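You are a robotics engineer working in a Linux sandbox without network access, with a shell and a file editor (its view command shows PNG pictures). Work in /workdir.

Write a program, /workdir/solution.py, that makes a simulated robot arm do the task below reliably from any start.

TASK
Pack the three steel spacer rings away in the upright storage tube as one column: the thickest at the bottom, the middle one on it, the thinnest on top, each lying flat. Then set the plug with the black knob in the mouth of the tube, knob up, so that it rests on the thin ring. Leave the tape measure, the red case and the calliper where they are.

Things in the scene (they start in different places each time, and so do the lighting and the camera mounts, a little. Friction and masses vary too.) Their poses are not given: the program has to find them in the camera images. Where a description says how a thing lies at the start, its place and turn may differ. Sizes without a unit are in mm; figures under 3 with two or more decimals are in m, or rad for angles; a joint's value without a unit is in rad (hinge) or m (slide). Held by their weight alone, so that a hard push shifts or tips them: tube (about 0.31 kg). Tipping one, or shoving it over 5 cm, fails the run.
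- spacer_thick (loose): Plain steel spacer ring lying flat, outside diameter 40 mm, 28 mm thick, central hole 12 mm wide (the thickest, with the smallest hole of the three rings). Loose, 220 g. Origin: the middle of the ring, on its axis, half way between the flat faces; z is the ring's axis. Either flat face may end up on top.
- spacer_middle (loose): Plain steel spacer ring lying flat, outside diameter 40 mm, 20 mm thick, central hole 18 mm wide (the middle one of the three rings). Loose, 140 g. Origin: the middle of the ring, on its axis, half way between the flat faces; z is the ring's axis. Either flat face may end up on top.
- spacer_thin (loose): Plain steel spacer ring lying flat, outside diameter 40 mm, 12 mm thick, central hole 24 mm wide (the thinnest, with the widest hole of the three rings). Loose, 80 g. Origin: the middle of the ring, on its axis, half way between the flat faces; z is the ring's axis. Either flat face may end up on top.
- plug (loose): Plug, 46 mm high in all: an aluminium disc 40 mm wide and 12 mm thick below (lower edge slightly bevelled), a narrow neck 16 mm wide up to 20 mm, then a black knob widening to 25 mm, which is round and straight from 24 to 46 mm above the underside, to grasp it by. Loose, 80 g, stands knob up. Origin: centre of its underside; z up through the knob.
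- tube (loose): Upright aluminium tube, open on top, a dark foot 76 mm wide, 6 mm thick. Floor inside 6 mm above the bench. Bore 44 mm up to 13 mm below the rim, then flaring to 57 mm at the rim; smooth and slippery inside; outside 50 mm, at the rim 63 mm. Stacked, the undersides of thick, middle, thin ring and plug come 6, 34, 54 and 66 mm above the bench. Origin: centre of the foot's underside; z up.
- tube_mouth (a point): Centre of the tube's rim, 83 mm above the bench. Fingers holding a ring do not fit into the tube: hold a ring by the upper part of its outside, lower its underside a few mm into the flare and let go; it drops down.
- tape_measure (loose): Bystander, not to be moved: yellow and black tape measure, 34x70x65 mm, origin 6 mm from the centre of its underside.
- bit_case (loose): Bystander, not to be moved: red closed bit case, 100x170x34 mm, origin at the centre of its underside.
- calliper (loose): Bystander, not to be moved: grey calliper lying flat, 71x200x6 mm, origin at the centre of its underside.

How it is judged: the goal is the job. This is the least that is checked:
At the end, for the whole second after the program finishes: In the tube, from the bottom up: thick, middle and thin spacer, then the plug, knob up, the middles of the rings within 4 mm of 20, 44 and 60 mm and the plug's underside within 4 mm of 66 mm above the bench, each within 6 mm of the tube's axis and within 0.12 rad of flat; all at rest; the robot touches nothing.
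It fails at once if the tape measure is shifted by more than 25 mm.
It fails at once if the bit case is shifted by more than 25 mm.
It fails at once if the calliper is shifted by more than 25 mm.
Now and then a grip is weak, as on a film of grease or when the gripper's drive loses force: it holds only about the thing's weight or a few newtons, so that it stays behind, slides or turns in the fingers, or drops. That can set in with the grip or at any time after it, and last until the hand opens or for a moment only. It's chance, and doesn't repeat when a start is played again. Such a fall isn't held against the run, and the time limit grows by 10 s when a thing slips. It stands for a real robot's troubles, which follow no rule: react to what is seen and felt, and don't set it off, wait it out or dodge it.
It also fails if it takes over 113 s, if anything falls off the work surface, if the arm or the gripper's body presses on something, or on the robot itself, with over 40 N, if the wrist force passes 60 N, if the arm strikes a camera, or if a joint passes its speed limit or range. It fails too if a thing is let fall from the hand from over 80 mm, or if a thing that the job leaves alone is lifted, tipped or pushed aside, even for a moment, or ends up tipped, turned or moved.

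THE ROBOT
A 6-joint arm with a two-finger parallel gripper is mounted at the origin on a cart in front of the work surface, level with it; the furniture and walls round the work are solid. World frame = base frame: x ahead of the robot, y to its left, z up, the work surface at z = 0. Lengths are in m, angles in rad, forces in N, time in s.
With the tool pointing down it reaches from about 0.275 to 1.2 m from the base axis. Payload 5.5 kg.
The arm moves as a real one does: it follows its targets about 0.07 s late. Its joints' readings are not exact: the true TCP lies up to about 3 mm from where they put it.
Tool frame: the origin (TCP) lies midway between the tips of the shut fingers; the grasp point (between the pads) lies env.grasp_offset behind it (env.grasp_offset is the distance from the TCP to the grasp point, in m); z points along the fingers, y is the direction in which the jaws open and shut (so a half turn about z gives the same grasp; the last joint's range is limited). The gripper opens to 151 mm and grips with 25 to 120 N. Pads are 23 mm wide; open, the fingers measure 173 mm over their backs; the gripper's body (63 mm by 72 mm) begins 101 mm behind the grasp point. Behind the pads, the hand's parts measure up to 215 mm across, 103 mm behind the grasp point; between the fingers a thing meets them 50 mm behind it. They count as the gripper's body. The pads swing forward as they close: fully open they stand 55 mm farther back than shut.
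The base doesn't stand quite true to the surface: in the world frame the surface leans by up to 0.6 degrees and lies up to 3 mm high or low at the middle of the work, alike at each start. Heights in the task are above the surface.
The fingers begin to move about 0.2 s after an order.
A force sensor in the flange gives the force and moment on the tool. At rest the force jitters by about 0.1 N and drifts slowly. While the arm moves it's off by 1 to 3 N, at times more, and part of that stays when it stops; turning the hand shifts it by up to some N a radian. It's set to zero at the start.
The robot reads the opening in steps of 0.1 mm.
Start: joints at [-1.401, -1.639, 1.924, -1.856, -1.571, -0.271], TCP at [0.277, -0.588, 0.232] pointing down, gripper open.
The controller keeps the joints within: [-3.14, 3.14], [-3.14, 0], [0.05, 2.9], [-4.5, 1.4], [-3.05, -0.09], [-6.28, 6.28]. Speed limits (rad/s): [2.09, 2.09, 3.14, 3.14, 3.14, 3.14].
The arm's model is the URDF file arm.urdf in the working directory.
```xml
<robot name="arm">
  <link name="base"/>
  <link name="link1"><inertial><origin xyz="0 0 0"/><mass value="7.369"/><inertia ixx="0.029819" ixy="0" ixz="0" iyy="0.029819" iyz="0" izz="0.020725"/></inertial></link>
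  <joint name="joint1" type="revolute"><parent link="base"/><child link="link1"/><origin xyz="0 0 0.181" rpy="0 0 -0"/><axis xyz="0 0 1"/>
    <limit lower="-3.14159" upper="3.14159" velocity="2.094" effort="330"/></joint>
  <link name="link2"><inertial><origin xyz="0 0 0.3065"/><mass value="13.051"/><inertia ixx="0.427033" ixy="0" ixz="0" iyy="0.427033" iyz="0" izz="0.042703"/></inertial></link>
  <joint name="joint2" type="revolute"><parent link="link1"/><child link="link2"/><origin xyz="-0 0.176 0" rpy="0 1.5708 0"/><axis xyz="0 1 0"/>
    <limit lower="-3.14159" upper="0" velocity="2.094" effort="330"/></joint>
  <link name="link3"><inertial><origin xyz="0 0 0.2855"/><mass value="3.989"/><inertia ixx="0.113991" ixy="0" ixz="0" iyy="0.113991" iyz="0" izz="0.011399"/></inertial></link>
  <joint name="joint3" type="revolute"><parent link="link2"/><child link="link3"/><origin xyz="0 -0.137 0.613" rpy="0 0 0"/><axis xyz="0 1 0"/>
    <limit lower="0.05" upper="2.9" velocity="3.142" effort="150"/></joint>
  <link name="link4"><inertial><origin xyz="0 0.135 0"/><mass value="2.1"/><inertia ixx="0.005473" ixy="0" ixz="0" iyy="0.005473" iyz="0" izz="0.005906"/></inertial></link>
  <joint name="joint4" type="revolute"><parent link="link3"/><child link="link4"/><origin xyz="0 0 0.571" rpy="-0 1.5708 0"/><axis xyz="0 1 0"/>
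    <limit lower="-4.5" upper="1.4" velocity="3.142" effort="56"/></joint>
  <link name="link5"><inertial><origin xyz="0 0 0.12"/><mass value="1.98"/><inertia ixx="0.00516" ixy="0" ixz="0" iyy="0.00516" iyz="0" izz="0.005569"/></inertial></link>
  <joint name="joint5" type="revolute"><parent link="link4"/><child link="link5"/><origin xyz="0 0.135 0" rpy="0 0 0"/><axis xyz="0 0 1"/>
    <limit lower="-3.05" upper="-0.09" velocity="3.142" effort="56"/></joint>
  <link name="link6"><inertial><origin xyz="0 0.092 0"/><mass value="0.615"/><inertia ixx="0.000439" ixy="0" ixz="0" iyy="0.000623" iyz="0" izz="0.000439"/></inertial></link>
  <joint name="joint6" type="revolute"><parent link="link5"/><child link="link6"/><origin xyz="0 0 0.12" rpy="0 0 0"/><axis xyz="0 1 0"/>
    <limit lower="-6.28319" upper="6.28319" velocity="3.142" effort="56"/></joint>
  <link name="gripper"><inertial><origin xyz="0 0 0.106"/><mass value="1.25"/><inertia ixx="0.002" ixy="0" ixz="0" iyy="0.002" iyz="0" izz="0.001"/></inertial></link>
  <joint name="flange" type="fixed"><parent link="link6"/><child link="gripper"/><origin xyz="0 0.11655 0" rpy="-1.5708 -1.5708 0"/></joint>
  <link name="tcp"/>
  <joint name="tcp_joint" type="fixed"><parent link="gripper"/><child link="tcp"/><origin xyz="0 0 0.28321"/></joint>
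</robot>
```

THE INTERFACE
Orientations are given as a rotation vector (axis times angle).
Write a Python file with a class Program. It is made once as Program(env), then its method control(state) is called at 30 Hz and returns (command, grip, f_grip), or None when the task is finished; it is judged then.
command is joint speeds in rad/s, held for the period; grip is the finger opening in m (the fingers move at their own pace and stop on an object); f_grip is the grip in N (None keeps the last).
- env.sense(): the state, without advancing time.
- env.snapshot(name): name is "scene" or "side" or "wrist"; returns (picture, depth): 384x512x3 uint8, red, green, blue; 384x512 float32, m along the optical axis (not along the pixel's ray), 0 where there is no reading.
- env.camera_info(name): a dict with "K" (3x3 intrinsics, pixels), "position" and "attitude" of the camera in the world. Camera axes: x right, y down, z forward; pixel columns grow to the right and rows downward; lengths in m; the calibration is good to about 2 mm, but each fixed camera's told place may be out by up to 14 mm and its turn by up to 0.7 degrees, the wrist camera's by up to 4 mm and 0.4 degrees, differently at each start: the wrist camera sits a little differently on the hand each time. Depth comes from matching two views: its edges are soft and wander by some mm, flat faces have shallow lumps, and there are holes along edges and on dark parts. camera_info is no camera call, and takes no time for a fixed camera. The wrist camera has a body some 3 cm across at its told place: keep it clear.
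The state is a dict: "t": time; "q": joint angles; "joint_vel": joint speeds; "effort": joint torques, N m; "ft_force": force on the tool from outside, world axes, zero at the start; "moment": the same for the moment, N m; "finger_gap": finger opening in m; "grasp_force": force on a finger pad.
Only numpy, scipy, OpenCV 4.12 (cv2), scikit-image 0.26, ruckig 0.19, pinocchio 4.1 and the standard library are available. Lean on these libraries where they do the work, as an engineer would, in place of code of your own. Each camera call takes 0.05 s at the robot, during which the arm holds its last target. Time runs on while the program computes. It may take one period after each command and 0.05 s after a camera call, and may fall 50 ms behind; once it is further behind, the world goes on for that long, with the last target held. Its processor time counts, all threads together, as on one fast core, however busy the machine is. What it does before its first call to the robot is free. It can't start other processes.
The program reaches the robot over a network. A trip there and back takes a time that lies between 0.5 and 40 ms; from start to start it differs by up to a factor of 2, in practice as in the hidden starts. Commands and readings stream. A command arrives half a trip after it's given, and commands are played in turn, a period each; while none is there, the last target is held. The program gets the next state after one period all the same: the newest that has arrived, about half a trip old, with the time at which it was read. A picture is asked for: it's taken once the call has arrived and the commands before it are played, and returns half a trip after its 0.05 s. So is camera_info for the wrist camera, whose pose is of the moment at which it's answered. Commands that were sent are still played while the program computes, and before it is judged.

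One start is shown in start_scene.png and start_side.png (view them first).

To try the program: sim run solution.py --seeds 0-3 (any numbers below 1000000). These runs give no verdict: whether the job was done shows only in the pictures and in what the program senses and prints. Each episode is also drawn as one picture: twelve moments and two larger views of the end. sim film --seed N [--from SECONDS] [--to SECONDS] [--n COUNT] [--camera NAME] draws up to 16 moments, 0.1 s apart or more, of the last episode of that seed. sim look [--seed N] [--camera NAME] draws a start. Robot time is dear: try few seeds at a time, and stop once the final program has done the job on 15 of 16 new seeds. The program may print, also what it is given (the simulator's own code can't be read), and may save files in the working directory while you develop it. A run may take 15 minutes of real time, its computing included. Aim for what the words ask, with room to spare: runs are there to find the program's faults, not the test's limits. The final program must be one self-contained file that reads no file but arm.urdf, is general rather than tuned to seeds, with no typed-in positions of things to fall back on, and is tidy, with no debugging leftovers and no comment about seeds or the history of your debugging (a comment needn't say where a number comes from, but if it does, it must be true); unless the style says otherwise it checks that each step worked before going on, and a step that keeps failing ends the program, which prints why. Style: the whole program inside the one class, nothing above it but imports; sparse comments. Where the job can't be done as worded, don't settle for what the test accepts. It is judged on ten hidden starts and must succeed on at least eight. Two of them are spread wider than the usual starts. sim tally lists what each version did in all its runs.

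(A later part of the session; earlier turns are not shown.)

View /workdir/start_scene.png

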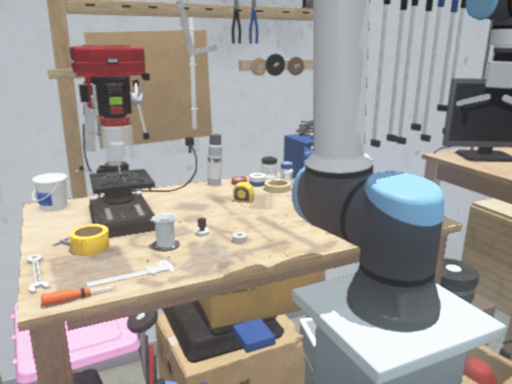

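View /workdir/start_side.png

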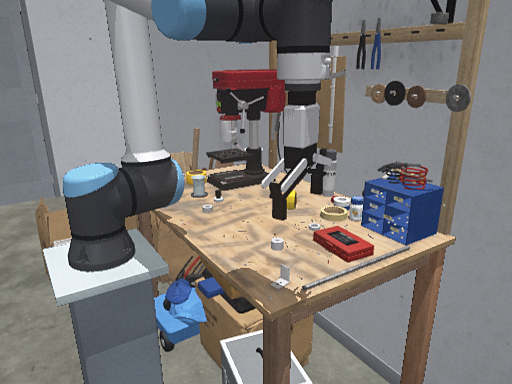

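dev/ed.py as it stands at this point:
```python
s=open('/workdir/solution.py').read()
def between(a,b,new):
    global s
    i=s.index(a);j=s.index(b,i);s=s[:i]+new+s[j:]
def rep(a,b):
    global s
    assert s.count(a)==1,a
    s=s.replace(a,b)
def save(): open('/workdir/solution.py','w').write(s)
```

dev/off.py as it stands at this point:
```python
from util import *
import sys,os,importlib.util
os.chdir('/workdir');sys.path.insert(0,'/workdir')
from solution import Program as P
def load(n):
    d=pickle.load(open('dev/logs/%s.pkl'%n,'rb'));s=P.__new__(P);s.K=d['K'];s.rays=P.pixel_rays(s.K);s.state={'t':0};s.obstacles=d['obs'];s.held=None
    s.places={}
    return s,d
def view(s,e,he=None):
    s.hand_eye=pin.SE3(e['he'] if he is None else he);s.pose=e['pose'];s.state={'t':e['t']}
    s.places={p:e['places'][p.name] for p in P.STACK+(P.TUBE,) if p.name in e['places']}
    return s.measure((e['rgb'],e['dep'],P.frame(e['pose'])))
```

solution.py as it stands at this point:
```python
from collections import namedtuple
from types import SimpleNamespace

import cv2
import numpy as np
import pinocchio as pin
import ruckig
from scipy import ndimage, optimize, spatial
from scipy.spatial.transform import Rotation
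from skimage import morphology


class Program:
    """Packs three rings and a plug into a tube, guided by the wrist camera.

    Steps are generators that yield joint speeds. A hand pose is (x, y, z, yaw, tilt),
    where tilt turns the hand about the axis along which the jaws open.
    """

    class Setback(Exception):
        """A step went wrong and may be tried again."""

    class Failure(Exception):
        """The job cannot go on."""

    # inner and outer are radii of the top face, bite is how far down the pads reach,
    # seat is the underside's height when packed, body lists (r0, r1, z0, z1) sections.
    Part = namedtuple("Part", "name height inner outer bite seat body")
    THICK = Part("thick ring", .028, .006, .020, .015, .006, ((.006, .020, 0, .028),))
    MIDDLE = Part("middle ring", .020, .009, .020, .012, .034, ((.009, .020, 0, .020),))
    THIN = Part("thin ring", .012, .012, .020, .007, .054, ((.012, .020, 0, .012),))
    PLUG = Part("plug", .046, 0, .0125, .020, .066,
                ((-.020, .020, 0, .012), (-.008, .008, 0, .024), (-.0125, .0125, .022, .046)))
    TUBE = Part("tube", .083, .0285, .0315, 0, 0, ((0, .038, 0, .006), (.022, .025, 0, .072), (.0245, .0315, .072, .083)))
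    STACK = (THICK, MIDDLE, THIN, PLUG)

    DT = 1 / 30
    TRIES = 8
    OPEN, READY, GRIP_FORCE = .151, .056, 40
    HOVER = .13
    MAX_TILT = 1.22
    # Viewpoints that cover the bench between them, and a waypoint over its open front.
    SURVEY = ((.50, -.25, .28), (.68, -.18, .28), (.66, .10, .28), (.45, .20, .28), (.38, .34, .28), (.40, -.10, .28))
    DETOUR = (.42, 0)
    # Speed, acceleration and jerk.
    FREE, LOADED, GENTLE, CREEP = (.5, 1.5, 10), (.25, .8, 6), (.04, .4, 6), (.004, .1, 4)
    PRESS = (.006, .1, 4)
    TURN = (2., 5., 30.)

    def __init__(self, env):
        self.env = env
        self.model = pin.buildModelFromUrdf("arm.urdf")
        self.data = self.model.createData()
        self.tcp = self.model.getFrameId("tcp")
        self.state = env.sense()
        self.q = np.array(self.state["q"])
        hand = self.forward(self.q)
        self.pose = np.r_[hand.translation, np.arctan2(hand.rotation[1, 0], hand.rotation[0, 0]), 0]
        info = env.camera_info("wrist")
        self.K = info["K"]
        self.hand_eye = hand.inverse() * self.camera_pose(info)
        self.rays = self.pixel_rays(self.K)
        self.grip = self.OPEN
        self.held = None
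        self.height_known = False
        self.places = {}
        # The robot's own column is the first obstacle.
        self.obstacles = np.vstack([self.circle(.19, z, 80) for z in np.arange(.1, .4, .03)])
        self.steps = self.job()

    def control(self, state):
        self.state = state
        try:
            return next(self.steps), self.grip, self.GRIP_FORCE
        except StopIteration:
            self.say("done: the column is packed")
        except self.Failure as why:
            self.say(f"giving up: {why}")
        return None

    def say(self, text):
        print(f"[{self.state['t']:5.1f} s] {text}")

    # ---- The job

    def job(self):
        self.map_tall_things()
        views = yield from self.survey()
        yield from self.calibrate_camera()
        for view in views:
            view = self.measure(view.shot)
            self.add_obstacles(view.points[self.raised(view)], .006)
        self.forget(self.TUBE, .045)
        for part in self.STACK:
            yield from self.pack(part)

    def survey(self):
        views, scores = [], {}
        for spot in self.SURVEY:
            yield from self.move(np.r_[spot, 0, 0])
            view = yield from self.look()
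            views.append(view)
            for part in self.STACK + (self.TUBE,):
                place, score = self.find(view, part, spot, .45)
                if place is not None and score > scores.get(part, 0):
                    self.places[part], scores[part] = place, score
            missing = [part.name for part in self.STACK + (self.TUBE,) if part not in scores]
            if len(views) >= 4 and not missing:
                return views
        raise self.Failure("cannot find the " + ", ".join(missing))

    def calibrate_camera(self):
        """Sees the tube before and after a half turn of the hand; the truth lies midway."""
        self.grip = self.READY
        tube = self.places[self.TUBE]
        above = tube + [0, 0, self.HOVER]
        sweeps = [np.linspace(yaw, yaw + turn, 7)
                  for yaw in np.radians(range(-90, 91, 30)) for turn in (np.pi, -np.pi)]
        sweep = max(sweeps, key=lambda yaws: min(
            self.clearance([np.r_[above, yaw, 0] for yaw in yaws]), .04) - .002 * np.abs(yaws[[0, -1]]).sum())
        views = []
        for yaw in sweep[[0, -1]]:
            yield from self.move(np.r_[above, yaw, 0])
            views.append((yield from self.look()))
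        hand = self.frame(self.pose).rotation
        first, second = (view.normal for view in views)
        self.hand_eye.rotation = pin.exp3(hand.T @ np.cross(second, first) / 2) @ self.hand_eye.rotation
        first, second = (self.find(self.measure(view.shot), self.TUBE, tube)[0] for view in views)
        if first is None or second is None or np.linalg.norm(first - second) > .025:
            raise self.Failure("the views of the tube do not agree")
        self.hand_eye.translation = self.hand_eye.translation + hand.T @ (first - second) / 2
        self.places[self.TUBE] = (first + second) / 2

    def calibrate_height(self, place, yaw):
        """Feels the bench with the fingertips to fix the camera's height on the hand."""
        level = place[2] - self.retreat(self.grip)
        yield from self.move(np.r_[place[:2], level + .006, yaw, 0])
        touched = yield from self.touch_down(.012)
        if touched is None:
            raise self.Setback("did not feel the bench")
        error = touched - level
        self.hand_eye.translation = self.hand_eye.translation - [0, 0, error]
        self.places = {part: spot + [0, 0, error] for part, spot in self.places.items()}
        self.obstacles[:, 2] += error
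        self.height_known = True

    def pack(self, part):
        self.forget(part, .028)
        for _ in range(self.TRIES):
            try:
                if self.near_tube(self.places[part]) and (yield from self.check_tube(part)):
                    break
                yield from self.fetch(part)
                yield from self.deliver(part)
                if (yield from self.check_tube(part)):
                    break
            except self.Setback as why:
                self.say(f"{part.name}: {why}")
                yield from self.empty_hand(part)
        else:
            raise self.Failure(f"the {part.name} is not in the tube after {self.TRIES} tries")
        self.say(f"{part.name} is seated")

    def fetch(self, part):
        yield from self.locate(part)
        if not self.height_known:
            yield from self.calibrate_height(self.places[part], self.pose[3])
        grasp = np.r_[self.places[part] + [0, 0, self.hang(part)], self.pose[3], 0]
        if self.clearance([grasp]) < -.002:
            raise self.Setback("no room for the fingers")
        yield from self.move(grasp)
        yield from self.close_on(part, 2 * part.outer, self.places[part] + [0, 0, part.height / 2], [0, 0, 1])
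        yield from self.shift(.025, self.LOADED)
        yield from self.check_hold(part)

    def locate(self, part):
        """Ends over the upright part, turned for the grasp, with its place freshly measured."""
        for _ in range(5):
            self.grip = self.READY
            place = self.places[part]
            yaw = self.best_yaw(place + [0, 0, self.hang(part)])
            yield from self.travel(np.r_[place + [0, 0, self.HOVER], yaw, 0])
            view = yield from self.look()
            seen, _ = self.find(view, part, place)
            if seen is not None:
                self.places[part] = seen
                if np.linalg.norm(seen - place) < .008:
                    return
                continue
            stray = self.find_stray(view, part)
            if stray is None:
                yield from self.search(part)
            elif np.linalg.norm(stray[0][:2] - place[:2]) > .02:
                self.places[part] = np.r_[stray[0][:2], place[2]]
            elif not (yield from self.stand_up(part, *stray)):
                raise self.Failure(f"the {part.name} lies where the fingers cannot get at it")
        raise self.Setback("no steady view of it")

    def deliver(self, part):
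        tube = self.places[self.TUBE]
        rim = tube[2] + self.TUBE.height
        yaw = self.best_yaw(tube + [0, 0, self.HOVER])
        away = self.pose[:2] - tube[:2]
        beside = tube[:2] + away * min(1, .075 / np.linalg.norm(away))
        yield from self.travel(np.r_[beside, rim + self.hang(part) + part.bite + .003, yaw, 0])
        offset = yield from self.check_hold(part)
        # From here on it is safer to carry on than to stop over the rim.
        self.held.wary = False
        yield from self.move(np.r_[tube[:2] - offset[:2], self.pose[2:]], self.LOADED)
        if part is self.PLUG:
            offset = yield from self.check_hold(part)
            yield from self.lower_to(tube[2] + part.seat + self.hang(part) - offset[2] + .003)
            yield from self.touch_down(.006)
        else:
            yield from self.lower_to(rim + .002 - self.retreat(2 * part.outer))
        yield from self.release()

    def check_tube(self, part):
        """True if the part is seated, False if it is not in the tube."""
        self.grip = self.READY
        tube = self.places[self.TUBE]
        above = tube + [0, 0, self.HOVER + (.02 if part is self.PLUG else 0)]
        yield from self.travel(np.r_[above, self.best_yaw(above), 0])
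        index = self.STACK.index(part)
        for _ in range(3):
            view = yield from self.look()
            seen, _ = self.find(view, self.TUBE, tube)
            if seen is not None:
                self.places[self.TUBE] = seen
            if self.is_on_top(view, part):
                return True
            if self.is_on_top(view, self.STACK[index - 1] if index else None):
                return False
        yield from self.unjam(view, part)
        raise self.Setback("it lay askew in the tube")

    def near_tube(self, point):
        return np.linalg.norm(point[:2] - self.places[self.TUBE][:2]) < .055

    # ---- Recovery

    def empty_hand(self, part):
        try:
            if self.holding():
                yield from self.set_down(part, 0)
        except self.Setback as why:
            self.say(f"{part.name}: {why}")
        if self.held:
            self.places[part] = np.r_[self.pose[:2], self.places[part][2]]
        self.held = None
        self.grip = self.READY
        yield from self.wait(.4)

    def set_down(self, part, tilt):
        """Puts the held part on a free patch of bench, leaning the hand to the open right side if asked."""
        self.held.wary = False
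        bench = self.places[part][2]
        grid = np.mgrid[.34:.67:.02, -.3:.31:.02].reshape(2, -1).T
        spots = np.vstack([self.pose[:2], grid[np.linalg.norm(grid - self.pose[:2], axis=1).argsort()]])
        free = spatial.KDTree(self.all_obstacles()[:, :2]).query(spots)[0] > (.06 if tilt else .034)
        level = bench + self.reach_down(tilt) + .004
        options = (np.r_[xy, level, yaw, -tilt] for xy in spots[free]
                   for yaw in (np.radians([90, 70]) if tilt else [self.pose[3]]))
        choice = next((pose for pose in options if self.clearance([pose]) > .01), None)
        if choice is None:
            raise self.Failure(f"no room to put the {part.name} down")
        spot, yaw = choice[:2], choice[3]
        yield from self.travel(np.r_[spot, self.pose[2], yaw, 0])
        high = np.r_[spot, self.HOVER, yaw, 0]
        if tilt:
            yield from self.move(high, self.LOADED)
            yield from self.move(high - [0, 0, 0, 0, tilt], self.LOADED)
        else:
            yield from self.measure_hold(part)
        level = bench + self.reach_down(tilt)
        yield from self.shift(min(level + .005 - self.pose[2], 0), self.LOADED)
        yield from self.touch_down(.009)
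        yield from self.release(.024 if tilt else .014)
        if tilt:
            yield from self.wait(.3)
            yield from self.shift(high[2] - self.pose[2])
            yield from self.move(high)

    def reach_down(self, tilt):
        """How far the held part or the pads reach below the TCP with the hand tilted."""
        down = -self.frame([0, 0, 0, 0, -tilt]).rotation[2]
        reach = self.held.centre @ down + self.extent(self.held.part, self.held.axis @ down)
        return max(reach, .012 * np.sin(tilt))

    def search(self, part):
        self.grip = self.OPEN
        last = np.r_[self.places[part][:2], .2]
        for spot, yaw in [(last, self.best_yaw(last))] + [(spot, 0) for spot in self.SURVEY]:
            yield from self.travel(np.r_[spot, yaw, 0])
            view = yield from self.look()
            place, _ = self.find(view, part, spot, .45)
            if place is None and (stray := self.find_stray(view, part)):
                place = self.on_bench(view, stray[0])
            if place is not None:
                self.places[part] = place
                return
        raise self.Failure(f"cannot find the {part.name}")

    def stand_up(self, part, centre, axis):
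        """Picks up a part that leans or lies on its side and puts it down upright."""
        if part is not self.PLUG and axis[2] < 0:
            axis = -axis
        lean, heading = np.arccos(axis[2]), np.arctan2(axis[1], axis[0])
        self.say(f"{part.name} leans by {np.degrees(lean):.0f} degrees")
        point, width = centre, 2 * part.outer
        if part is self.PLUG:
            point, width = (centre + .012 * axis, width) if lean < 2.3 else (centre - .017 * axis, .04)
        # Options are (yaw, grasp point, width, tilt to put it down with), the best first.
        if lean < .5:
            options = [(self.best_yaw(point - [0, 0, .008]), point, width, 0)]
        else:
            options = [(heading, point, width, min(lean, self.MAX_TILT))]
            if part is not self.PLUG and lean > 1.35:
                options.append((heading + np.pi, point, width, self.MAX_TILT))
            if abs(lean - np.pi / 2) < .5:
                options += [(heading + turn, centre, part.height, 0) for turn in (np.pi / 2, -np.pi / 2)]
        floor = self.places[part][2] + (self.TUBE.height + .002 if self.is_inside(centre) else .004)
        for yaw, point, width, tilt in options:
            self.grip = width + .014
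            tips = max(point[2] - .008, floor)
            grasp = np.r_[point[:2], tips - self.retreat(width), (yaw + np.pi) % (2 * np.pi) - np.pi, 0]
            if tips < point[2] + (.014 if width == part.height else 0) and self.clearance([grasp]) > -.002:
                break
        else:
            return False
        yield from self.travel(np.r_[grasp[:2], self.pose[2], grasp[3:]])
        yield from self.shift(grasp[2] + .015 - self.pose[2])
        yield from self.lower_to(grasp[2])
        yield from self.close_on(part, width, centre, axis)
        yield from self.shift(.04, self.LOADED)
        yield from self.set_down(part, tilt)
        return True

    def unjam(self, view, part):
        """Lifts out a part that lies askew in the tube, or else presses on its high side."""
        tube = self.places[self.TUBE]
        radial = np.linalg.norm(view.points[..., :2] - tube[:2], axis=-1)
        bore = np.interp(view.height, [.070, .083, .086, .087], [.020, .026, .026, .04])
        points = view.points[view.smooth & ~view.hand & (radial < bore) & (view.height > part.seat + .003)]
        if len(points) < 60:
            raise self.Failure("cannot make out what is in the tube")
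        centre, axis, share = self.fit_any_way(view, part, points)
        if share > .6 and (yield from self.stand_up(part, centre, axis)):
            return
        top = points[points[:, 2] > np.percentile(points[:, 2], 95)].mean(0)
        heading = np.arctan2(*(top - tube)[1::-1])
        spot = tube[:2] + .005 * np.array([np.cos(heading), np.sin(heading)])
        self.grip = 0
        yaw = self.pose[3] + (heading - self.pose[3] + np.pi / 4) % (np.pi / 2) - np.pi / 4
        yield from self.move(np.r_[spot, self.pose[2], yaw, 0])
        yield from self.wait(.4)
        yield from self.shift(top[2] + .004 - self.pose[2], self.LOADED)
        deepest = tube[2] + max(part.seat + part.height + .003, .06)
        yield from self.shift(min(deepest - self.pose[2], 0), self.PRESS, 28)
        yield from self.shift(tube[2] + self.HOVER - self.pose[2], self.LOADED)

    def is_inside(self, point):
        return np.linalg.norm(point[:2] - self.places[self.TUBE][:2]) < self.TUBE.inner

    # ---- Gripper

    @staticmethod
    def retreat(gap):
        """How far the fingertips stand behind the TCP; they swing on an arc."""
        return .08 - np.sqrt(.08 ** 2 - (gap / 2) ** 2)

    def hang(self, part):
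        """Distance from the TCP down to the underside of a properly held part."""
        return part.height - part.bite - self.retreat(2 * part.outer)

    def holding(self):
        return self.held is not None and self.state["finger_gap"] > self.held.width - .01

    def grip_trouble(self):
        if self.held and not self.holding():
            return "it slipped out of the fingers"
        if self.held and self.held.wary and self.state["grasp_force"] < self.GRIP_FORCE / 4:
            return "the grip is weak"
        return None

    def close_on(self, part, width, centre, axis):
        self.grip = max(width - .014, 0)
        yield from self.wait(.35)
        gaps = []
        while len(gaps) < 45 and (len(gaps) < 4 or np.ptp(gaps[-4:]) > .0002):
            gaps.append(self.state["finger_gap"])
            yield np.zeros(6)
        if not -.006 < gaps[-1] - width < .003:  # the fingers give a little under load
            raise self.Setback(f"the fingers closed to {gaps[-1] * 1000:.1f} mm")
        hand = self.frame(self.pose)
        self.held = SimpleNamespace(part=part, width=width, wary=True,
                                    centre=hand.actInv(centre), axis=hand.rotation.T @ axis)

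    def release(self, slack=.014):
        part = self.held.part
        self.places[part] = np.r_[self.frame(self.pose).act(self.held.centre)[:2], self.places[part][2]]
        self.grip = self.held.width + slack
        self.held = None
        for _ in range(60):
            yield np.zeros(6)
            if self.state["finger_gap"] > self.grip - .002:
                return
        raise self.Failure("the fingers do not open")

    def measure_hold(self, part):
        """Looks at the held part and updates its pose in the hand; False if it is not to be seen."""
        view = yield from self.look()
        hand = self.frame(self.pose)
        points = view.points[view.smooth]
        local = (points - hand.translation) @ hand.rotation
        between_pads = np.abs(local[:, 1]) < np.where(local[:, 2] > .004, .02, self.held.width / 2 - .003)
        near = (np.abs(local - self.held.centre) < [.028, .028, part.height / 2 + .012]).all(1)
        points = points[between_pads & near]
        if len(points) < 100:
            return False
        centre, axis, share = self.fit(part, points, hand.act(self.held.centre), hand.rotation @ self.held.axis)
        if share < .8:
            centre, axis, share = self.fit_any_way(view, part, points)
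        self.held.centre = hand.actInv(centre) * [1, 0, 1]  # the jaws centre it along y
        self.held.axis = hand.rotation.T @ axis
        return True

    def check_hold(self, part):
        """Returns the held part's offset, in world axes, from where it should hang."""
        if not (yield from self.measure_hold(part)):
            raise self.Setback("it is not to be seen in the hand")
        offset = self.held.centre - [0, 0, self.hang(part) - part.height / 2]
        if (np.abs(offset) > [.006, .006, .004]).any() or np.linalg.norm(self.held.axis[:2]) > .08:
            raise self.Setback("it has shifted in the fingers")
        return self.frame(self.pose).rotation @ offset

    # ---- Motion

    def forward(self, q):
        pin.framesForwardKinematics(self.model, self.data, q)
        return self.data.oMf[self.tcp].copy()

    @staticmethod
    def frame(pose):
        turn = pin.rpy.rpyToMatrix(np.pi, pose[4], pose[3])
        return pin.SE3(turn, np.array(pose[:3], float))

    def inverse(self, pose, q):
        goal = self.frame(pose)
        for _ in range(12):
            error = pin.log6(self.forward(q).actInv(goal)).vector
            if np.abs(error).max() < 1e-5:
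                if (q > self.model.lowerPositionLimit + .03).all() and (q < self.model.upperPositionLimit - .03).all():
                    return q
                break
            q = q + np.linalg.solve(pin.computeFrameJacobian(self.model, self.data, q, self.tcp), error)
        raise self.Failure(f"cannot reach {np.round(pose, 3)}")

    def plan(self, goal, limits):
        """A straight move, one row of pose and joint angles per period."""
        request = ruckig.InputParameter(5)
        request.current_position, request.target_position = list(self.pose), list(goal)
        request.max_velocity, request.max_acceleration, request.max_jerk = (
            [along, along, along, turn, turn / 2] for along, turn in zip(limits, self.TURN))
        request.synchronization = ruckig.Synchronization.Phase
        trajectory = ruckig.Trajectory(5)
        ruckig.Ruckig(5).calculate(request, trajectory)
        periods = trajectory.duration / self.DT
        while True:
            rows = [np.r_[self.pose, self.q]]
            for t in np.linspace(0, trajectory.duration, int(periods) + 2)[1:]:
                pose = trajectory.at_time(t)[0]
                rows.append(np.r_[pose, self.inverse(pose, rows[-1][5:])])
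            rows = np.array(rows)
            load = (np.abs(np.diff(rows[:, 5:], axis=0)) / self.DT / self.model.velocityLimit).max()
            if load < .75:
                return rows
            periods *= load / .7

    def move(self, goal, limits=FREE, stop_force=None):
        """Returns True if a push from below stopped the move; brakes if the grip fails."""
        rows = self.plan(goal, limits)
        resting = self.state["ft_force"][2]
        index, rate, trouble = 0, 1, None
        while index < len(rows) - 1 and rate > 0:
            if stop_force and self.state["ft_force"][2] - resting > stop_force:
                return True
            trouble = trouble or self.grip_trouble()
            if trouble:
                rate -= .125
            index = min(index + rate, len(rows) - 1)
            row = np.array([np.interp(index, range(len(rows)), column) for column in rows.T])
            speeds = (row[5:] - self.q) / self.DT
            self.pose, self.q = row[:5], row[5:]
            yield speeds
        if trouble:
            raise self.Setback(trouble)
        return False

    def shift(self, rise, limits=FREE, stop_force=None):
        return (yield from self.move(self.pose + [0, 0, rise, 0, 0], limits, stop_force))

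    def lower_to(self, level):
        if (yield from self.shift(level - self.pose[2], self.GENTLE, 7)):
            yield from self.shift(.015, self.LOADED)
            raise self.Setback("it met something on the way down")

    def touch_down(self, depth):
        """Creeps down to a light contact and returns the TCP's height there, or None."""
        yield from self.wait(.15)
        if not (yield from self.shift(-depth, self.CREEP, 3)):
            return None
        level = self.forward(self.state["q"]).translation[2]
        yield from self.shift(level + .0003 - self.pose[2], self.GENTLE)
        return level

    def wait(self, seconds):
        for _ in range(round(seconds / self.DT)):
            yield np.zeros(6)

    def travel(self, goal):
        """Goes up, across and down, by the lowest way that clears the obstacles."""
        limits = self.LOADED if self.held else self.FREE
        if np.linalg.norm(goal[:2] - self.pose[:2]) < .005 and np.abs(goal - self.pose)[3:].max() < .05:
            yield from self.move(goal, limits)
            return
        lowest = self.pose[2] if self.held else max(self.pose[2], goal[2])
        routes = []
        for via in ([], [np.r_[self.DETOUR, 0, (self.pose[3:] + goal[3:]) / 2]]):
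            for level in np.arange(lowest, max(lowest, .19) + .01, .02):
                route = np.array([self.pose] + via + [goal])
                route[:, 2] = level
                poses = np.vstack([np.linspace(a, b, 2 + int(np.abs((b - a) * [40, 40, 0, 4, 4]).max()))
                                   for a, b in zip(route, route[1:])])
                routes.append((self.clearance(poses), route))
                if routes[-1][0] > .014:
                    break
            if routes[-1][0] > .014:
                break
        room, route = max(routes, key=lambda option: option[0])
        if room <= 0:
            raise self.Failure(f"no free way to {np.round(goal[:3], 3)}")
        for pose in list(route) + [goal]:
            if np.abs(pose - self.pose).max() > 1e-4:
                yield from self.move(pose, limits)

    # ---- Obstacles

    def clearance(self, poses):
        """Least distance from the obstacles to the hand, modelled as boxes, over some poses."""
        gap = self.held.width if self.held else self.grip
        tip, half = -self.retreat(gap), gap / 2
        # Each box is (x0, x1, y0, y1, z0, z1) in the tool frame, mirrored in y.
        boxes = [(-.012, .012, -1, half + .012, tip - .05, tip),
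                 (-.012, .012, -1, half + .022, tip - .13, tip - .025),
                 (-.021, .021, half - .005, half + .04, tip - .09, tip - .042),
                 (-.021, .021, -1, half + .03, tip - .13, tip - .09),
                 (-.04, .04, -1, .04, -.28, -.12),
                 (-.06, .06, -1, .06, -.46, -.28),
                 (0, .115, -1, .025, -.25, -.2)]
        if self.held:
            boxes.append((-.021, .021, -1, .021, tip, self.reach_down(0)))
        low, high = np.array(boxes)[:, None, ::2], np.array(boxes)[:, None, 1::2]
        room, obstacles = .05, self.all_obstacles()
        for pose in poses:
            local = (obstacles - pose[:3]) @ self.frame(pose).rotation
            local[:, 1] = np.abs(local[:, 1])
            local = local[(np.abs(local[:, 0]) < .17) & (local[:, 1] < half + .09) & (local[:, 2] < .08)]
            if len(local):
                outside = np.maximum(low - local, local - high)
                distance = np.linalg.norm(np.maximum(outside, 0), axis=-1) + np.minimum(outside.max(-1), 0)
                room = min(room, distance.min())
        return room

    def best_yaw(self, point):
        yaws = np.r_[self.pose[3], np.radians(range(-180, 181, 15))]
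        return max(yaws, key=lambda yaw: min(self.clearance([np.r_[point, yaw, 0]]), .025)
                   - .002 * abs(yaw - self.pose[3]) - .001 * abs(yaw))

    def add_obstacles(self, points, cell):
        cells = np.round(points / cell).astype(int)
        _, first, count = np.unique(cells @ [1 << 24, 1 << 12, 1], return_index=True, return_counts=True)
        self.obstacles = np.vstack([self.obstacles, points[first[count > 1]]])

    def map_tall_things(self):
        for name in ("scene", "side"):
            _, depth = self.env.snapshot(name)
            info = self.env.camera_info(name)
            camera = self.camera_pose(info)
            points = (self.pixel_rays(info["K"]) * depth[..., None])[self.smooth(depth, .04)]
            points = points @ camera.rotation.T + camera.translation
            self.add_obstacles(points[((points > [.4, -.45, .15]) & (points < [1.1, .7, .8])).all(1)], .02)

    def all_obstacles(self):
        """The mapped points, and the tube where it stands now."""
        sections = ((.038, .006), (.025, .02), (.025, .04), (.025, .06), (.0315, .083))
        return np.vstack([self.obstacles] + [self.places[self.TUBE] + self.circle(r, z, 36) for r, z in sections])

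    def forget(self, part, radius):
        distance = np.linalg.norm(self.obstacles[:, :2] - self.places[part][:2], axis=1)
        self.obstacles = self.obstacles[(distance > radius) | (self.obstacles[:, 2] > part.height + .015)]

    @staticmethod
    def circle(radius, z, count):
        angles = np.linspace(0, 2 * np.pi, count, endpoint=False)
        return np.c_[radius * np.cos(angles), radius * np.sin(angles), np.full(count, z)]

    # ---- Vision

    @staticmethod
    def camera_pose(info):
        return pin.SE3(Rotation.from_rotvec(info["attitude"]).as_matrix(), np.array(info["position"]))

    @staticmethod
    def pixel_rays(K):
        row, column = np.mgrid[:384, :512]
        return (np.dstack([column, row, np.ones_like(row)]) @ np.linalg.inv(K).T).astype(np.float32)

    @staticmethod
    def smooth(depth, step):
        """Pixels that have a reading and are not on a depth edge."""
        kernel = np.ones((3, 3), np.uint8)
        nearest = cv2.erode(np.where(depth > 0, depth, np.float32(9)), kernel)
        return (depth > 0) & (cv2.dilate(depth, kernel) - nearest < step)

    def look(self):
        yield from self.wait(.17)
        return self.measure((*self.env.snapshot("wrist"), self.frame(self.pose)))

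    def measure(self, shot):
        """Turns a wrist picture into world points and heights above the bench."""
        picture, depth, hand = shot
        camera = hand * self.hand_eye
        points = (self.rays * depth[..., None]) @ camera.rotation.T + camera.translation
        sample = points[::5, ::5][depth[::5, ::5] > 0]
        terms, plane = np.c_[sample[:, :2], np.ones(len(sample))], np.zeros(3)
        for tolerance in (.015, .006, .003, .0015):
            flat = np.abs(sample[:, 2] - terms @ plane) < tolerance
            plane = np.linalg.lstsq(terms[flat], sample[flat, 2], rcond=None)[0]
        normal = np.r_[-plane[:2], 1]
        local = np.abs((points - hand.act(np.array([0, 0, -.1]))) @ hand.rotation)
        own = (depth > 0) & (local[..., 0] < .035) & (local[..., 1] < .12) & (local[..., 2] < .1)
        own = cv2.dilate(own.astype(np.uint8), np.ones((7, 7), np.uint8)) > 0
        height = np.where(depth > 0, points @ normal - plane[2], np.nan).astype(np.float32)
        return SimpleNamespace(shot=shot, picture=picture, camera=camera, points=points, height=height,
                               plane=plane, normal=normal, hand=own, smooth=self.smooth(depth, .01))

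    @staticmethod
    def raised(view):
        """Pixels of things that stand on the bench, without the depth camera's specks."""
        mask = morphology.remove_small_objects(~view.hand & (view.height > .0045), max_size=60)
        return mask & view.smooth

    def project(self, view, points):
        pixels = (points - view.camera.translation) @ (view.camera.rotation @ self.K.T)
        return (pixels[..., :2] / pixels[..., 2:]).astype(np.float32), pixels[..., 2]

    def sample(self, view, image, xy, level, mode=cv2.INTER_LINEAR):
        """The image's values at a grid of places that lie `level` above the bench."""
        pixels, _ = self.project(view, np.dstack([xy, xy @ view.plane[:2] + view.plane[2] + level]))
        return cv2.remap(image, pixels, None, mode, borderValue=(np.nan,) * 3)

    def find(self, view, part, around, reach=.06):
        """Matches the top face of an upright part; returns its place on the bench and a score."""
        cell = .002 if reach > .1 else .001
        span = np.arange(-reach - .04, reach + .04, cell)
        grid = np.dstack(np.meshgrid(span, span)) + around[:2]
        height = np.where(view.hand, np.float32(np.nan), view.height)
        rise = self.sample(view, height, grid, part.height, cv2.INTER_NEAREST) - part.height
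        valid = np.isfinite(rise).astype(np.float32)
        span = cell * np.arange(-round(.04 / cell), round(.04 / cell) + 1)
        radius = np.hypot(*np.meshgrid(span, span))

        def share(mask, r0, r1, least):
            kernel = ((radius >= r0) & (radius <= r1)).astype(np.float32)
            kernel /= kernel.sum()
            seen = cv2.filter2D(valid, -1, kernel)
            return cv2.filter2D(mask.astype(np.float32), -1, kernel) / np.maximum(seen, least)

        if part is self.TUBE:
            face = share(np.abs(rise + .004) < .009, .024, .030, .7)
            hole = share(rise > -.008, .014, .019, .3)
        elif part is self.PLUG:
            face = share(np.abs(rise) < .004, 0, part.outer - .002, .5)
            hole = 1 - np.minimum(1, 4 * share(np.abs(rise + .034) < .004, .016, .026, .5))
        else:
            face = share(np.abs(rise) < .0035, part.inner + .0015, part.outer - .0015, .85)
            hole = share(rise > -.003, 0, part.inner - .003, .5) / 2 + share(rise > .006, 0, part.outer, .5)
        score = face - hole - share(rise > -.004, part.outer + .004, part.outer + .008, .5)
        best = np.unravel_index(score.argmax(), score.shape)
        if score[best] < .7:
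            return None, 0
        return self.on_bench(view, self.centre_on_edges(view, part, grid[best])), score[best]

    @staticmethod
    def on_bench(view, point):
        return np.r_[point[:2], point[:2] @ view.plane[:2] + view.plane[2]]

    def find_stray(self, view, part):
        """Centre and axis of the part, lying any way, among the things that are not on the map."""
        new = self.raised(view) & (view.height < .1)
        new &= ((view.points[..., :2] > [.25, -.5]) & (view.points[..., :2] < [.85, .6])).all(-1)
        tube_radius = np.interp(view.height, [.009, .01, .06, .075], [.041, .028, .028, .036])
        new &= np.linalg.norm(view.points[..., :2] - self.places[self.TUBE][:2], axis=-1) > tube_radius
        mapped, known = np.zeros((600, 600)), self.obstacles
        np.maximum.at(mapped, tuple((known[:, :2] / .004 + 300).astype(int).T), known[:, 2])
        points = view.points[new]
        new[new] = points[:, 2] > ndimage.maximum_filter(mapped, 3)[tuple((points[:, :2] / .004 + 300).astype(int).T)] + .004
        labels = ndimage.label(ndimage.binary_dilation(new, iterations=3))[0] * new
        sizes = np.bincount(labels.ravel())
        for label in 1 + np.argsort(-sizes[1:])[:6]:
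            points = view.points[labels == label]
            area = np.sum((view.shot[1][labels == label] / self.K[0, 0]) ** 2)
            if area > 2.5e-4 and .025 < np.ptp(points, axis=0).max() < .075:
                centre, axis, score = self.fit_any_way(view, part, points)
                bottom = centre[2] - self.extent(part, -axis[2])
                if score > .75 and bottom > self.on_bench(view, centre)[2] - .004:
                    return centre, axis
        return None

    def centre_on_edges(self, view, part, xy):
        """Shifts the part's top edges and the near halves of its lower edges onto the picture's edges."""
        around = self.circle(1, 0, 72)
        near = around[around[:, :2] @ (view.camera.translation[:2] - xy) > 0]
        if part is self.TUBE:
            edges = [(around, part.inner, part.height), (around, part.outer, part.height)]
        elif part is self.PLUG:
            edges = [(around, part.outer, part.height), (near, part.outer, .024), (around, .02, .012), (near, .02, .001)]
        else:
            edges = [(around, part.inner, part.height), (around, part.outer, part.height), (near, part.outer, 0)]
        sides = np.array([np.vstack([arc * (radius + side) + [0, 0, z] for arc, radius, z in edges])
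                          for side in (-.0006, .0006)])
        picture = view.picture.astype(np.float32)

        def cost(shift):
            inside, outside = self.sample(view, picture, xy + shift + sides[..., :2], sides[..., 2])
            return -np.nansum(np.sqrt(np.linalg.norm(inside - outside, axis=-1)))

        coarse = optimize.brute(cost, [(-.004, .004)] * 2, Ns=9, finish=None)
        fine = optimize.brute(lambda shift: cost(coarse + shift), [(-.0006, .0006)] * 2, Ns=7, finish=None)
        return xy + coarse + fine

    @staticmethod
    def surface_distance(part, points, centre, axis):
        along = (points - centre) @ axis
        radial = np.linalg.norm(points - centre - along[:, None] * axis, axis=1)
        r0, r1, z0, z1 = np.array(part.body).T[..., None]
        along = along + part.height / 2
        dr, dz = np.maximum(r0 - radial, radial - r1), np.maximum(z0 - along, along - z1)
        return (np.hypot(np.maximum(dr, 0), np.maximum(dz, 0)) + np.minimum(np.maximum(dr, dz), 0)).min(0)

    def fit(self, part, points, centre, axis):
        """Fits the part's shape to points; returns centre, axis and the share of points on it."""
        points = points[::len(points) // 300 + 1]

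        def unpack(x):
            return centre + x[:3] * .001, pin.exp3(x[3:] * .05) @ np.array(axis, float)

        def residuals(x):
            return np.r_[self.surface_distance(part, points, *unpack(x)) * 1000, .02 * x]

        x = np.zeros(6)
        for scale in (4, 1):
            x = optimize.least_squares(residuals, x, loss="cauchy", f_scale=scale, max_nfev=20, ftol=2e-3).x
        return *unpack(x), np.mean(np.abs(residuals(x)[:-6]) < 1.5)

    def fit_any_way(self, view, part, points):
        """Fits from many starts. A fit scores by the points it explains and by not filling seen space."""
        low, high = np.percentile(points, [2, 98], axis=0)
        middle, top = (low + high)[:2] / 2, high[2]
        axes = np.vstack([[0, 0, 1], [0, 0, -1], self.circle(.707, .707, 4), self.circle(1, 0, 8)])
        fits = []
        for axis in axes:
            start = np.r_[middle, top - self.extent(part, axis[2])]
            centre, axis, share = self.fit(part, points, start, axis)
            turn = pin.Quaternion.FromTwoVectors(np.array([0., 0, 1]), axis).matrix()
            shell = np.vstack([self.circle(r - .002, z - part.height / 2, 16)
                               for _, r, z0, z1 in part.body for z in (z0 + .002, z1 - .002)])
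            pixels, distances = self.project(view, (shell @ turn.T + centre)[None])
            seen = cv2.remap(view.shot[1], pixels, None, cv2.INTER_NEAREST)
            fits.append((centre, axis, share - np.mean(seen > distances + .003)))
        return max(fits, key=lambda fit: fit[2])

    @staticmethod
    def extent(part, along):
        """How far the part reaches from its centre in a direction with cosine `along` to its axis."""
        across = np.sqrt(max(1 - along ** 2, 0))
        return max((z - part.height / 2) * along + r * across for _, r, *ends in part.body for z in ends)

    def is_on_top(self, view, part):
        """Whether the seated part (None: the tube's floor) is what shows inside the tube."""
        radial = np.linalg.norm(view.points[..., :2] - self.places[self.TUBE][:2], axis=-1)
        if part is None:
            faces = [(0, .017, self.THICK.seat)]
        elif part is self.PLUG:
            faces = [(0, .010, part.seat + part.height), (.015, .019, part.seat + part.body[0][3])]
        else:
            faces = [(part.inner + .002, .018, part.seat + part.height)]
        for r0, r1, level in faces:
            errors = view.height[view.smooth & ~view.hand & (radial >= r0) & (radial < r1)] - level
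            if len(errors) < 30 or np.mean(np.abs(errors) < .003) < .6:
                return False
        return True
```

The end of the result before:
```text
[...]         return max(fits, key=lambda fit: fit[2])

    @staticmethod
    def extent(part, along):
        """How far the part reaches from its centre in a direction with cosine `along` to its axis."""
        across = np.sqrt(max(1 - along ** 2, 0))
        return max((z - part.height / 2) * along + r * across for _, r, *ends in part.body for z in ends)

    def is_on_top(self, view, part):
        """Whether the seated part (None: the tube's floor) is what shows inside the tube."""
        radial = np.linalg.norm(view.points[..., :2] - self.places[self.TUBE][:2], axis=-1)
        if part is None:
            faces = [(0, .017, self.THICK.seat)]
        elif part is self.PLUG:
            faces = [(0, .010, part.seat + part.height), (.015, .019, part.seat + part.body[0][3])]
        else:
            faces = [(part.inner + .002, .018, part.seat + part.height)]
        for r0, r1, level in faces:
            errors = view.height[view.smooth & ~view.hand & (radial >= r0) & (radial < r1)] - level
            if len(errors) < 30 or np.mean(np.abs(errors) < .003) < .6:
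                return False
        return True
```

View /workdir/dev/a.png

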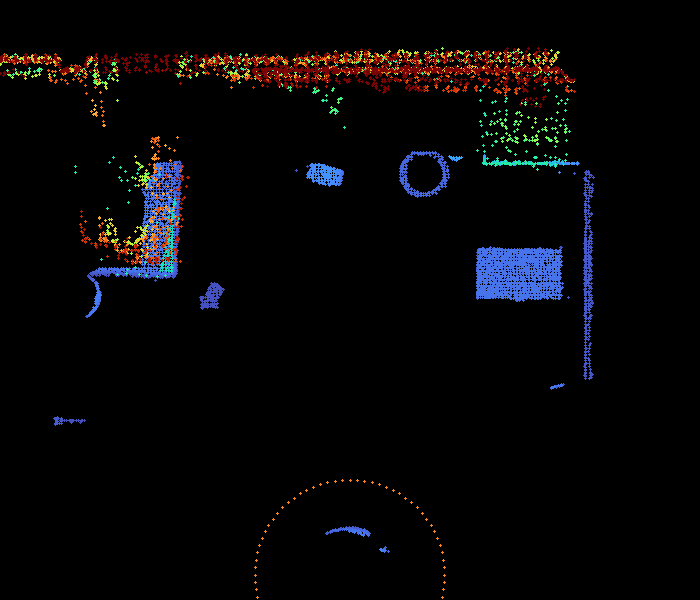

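```bash
cd /workdir/dev; python3 - <<'E'
import ed
from ed import *
rep("((0, .038, 0, .006), (.022, .025, 0, .072), (.0245, .0315, .072, .083)))","())")
rep("body lists (r0, r1, z0, z1) sections.","body lists (r0, r1, z0, z1) sections,\n    # which are solid where r0 is negative.")
rep("""    FREE, LOADED, GENTLE, CREEP = (.5, 1.5, 10), (.25, .8, 6), (.04, .4, 6), (.004, .1, 4)
    PRESS = (.006, .1, 4)
""","""    FREE, LOADED, GENTLE = (.5, 1.5, 10), (.25, .8, 6), (.04, .4, 6)
    PRESS, CREEP = (.006, .1, 4), (.004, .1, 4)
""")
rep("view.points[self.raised(view)], .006)","view.points[self.raised(view, .0025)], .006)")
rep("self.raised(view) & (view.height < .1)","self.raised(view, .0045) & (view.height < .1)")
rep("def raised(view):","def raised(view, level):")
rep("(view.height > .0045), max_size","(view.height > level), max_size")
rep("""            yield from self.move(np.r_[above, yaw, 0])
            views""","""            yield from self.travel(np.r_[above, yaw, 0])
            views""")
rep("""        self.grip = self.OPEN
        last = np""","""        last = np""")
rep("""            yield from self.travel(np.r_[spot, yaw, 0])
            view =""","""            yield from self.travel(np.r_[spot, yaw, 0])
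            if spot is self.SURVEY[0]:
                self.grip = self.OPEN
                yield from self.wait(.8)
            view =""")
rep("""        floor = self.places[part][2] + (self.TUBE.height + .002 if self.is_inside(centre) else .004)
""","""        floor = centre[2] - self.extent(part, -axis[2]) + .004
        if np.linalg.norm(centre[:2] - self.places[self.TUBE][:2]) < self.TUBE.inner:
            floor = max(floor, self.places[self.TUBE][2] + self.TUBE.height + .002)
""")
between("    def is_inside(","    # ---- Gripper","")
between("        mapped, known =","        labels =","""        # Leave out what lies under the map's skyline, kept on a grid of 4 mm cells.
        skyline, points = np.zeros((600, 600)), view.points[new]
        mapped, cells = (tuple((cloud[:, :2] / .004 + 300).astype(int).T) for cloud in (self.obstacles, points))
        np.maximum.at(skyline, mapped, self.obstacles[:, 2])
        new[new] = points[:, 2] > ndimage.maximum_filter(skyline, 3)[cells] + .004
""")
rep("""            edges = [(around, part.outer, part.height), (near, part.outer, .024), (around, .02, .012), (near, .02, .001)]""",
"""            edges = [(around, part.outer, part.height), (near, part.outer, .024),
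                     (around, .02, .012), (near, .02, .001)]""")
rep("""                if (q > self.model.lowerPositionLimit + .03).all() and (q < self.model.upperPositionLimit - .03).all():
""","""                if np.minimum(q - self.model.lowerPositionLimit, self.model.upperPositionLimit - q).min() > .03:
""")
rep("""        self.obstacles = self.obstacles[(distance > radius)""","""        self.obstacles = self.obstacles[(distance > radius)""")
rep("""self.add_obstacles(view.points[self.raised(view, .0025)], .006)""","""self.add_obstacles(view.points[self.raised(view, .0025) & (view.points[..., 0] > .25)], .006)""")
rep("""        free = spatial.KDTree(self.all_obstacles()[:, :2])""","""        free = spatial.KDTree(self.all_obstacles()[:, :2])""")
save()
E
cat > h.py <<'E'
from off import *
import pinocchio as pin
s,d=load('22121169');s.obstacles=np.empty((0,3));he=d['log'][-1]['he']
for e in d['log'][:4]:
    v=view(s,e,he);s.add_obstacles(v.points[s.raised(v,.0025)&(v.points[...,0]>.25)],.006)
o=s.obstacles;img=np.zeros((500,700,3),np.uint8);o=o[np.argsort(o[:,2])]
for p in o: cv2.circle(img,(int((.7-p[1])*500),int((1.15-p[0])*500)),1,cv2.applyColorMap(np.uint8([[np.clip(p[2]/.1*255+20,0,255)]]),cv2.COLORMAP_TURBO)[0,0].tolist(),-1)
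cv2.imwrite('dev/a.png',img)
s.model=pin.buildModelFromUrdf('arm.urdf');s.data=s.model.createData();s.tcp=s.model.getFrameId('tcp')
s.pose=d['tr'][-1][1];s.q=s.inverse(s.pose,d['tr'][-1][0]['q'])
r=np.random.default_rng(0);bad=0
for i in range(4000):
    dlt=r.normal(size=5)*10.**r.integers(-17,-1,5)*r.integers(0,2,5)
    try:
        rows=s.plan(s.pose+dlt,[P.FREE,P.LOADED,P.GENTLE][i%3]);assert np.abs(rows[-1,:5]-s.pose-dlt).max()<1e-6
    except Exception as x: bad+=1;print(dlt,repr(x)[:80]) if bad<5 else 0
print('bad',bad)
E
python3 h.py; awk 'length>120' ../solution.py; sed -n '272,440p' ../solution.py
```

View /workdir/dev/a.png

```text
bad 0
            yield from self.move(high, self.LOADED)
            yield from self.move(high - [0, 0, 0, 0, tilt], self.LOADED)
        else:
            yield from self.measure_hold(part)
        level = bench + self.reach_down(tilt)
        yield from self.shift(min(level + .005 - self.pose[2], 0), self.LOADED)
        yield from self.touch_down(.009)
        yield from self.release(.024 if tilt else .014)
        if tilt:
            yield from self.wait(.3)
            yield from self.shift(high[2] - self.pose[2])
            yield from self.move(high)

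    def reach_down(self, tilt):
        """How far the held part or the pads reach below the TCP with the hand tilted."""
        down = -self.frame([0, 0, 0, 0, -tilt]).rotation[2]
        reach = self.held.centre @ down + self.extent(self.held.part, self.held.axis @ down)
        return max(reach, .012 * np.sin(tilt))

    def search(self, part):
        last = np.r_[self.places[part][:2], .2]
        for spot, yaw in [(last, self.best_yaw(last))] + [(spot, 0) for spot in self.SURVEY]:
            yield from self.travel(np.r_[spot, yaw, 0])
            if spot is self.SURVEY[0]:
                self.grip = self.OPEN
                yield from self.wait(.8)
            view = yield from self.look()
            place, _ = self.find(view, part, spot, .45)
            if place is None and (stray := self.find_stray(view, part)):
                place = self.on_bench(view, stray[0])
            if place is not None:
                self.places[part] = place
                return
        raise self.Failure(f"cannot find the {part.name}")

    def stand_up(self, part, centre, axis):
        """Picks up a part that leans or lies on its side and puts it down upright."""
        if part is not self.PLUG and axis[2] < 0:
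            axis = -axis
        lean, heading = np.arccos(axis[2]), np.arctan2(axis[1], axis[0])
        self.say(f"{part.name} leans by {np.degrees(lean):.0f} degrees")
        point, width = centre, 2 * part.outer
        if part is self.PLUG:
            point, width = (centre + .012 * axis, width) if lean < 2.3 else (centre - .017 * axis, .04)
        # Options are (yaw, grasp point, width, tilt to put it down with), the best first.
        if lean < .5:
            options = [(self.best_yaw(point - [0, 0, .008]), point, width, 0)]
        else:
            options = [(heading, point, width, min(lean, self.MAX_TILT))]
            if part is not self.PLUG and lean > 1.35:
                options.append((heading + np.pi, point, width, self.MAX_TILT))
            if abs(lean - np.pi / 2) < .5:
                options += [(heading + turn, centre, part.height, 0) for turn in (np.pi / 2, -np.pi / 2)]
        floor = centre[2] - self.extent(part, -axis[2]) + .004
        if np.linalg.norm(centre[:2] - self.places[self.TUBE][:2]) < self.TUBE.inner:
            floor = max(floor, self.places[self.TUBE][2] + self.TUBE.height + .002)
        for yaw, point, width, tilt in options:
            self.grip = width + .014
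            tips = max(point[2] - .008, floor)
            grasp = np.r_[point[:2], tips - self.retreat(width), (yaw + np.pi) % (2 * np.pi) - np.pi, 0]
            if tips < point[2] + (.014 if width == part.height else 0) and self.clearance([grasp]) > -.002:
                break
        else:
            return False
        yield from self.travel(np.r_[grasp[:2], self.pose[2], grasp[3:]])
        yield from self.shift(grasp[2] + .015 - self.pose[2])
        yield from self.lower_to(grasp[2])
        yield from self.close_on(part, width, centre, axis)
        yield from self.shift(.04, self.LOADED)
        yield from self.set_down(part, tilt)
        return True

    def unjam(self, view, part):
        """Lifts out a part that lies askew in the tube, or else presses on its high side."""
        tube = self.places[self.TUBE]
        radial = np.linalg.norm(view.points[..., :2] - tube[:2], axis=-1)
        bore = np.interp(view.height, [.070, .083, .086, .087], [.020, .026, .026, .04])
        points = view.points[view.smooth & ~view.hand & (radial < bore) & (view.height > part.seat + .003)]
        if len(points) < 60:
            raise self.Failure("cannot make out what is in the tube")
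        centre, axis, share = self.fit_any_way(view, part, points)
        if share > .6 and (yield from self.stand_up(part, centre, axis)):
            return
        top = points[points[:, 2] > np.percentile(points[:, 2], 95)].mean(0)
        heading = np.arctan2(*(top - tube)[1::-1])
        spot = tube[:2] + .005 * np.array([np.cos(heading), np.sin(heading)])
        self.grip = 0
        yaw = self.pose[3] + (heading - self.pose[3] + np.pi / 4) % (np.pi / 2) - np.pi / 4
        yield from self.move(np.r_[spot, self.pose[2], yaw, 0])
        yield from self.wait(.4)
        yield from self.shift(top[2] + .004 - self.pose[2], self.LOADED)
        deepest = tube[2] + max(part.seat + part.height + .003, .06)
        yield from self.shift(min(deepest - self.pose[2], 0), self.PRESS, 28)
        yield from self.shift(tube[2] + self.HOVER - self.pose[2], self.LOADED)

    # ---- Gripper

    @staticmethod
    def retreat(gap):
        """How far the fingertips stand behind the TCP; they swing on an arc."""
        return .08 - np.sqrt(.08 ** 2 - (gap / 2) ** 2)

    def hang(self, part):
        """Distance from the TCP down to the underside of a properly held part."""
        return part.height - part.bite - self.retreat(2 * part.outer)

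    def holding(self):
        return self.held is not None and self.state["finger_gap"] > self.held.width - .01

    def grip_trouble(self):
        if self.held and not self.holding():
            return "it slipped out of the fingers"
        if self.held and self.held.wary and self.state["grasp_force"] < self.GRIP_FORCE / 4:
            return "the grip is weak"
        return None

    def close_on(self, part, width, centre, axis):
        self.grip = max(width - .014, 0)
        yield from self.wait(.35)
        gaps = []
        while len(gaps) < 45 and (len(gaps) < 4 or np.ptp(gaps[-4:]) > .0002):
            gaps.append(self.state["finger_gap"])
            yield np.zeros(6)
        if not -.006 < gaps[-1] - width < .003:  # the fingers give a little under load
            raise self.Setback(f"the fingers closed to {gaps[-1] * 1000:.1f} mm")
        hand = self.frame(self.pose)
        self.held = SimpleNamespace(part=part, width=width, wary=True,
                                    centre=hand.actInv(centre), axis=hand.rotation.T @ axis)

    def release(self, slack=.014):
        part = self.held.part
        self.places[part] = np.r_[self.frame(self.pose).act(self.held.centre)[:2], self.places[part][2]]
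        self.grip = self.held.width + slack
        self.held = None
        for _ in range(60):
            yield np.zeros(6)
            if self.state["finger_gap"] > self.grip - .002:
                return
        raise self.Failure("the fingers do not open")

    def measure_hold(self, part):
        """Looks at the held part and updates its pose in the hand; False if it is not to be seen."""
        view = yield from self.look()
        hand = self.frame(self.pose)
        points = view.points[view.smooth]
        local = (points - hand.translation) @ hand.rotation
        between_pads = np.abs(local[:, 1]) < np.where(local[:, 2] > .004, .02, self.held.width / 2 - .003)
        near = (np.abs(local - self.held.centre) < [.028, .028, part.height / 2 + .012]).all(1)
        points = points[between_pads & near]
        if len(points) < 100:
            return False
        centre, axis, share = self.fit(part, points, hand.act(self.held.centre), hand.rotation @ self.held.axis)
        if share < .8:
            centre, axis, share = self.fit_any_way(view, part, points)
        self.held.centre = hand.actInv(centre) * [1, 0, 1]  # the jaws centre it along y
        self.held.axis = hand.rotation.T @ axis
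        return True

    def check_hold(self, part):
        """Returns the held part's offset, in world axes, from where it should hang."""
        if not (yield from self.measure_hold(part)):
            raise self.Setback("it is not to be seen in the hand")
        offset = self.held.centre - [0, 0, self.hang(part) - part.height / 2]
        if (np.abs(offset) > [.006, .006, .004]).any() or np.linalg.norm(self.held.axis[:2]) > .08:
            raise self.Setback("it has shifted in the fingers")
        return self.frame(self.pose).rotation @ offset

    # ---- Motion
```

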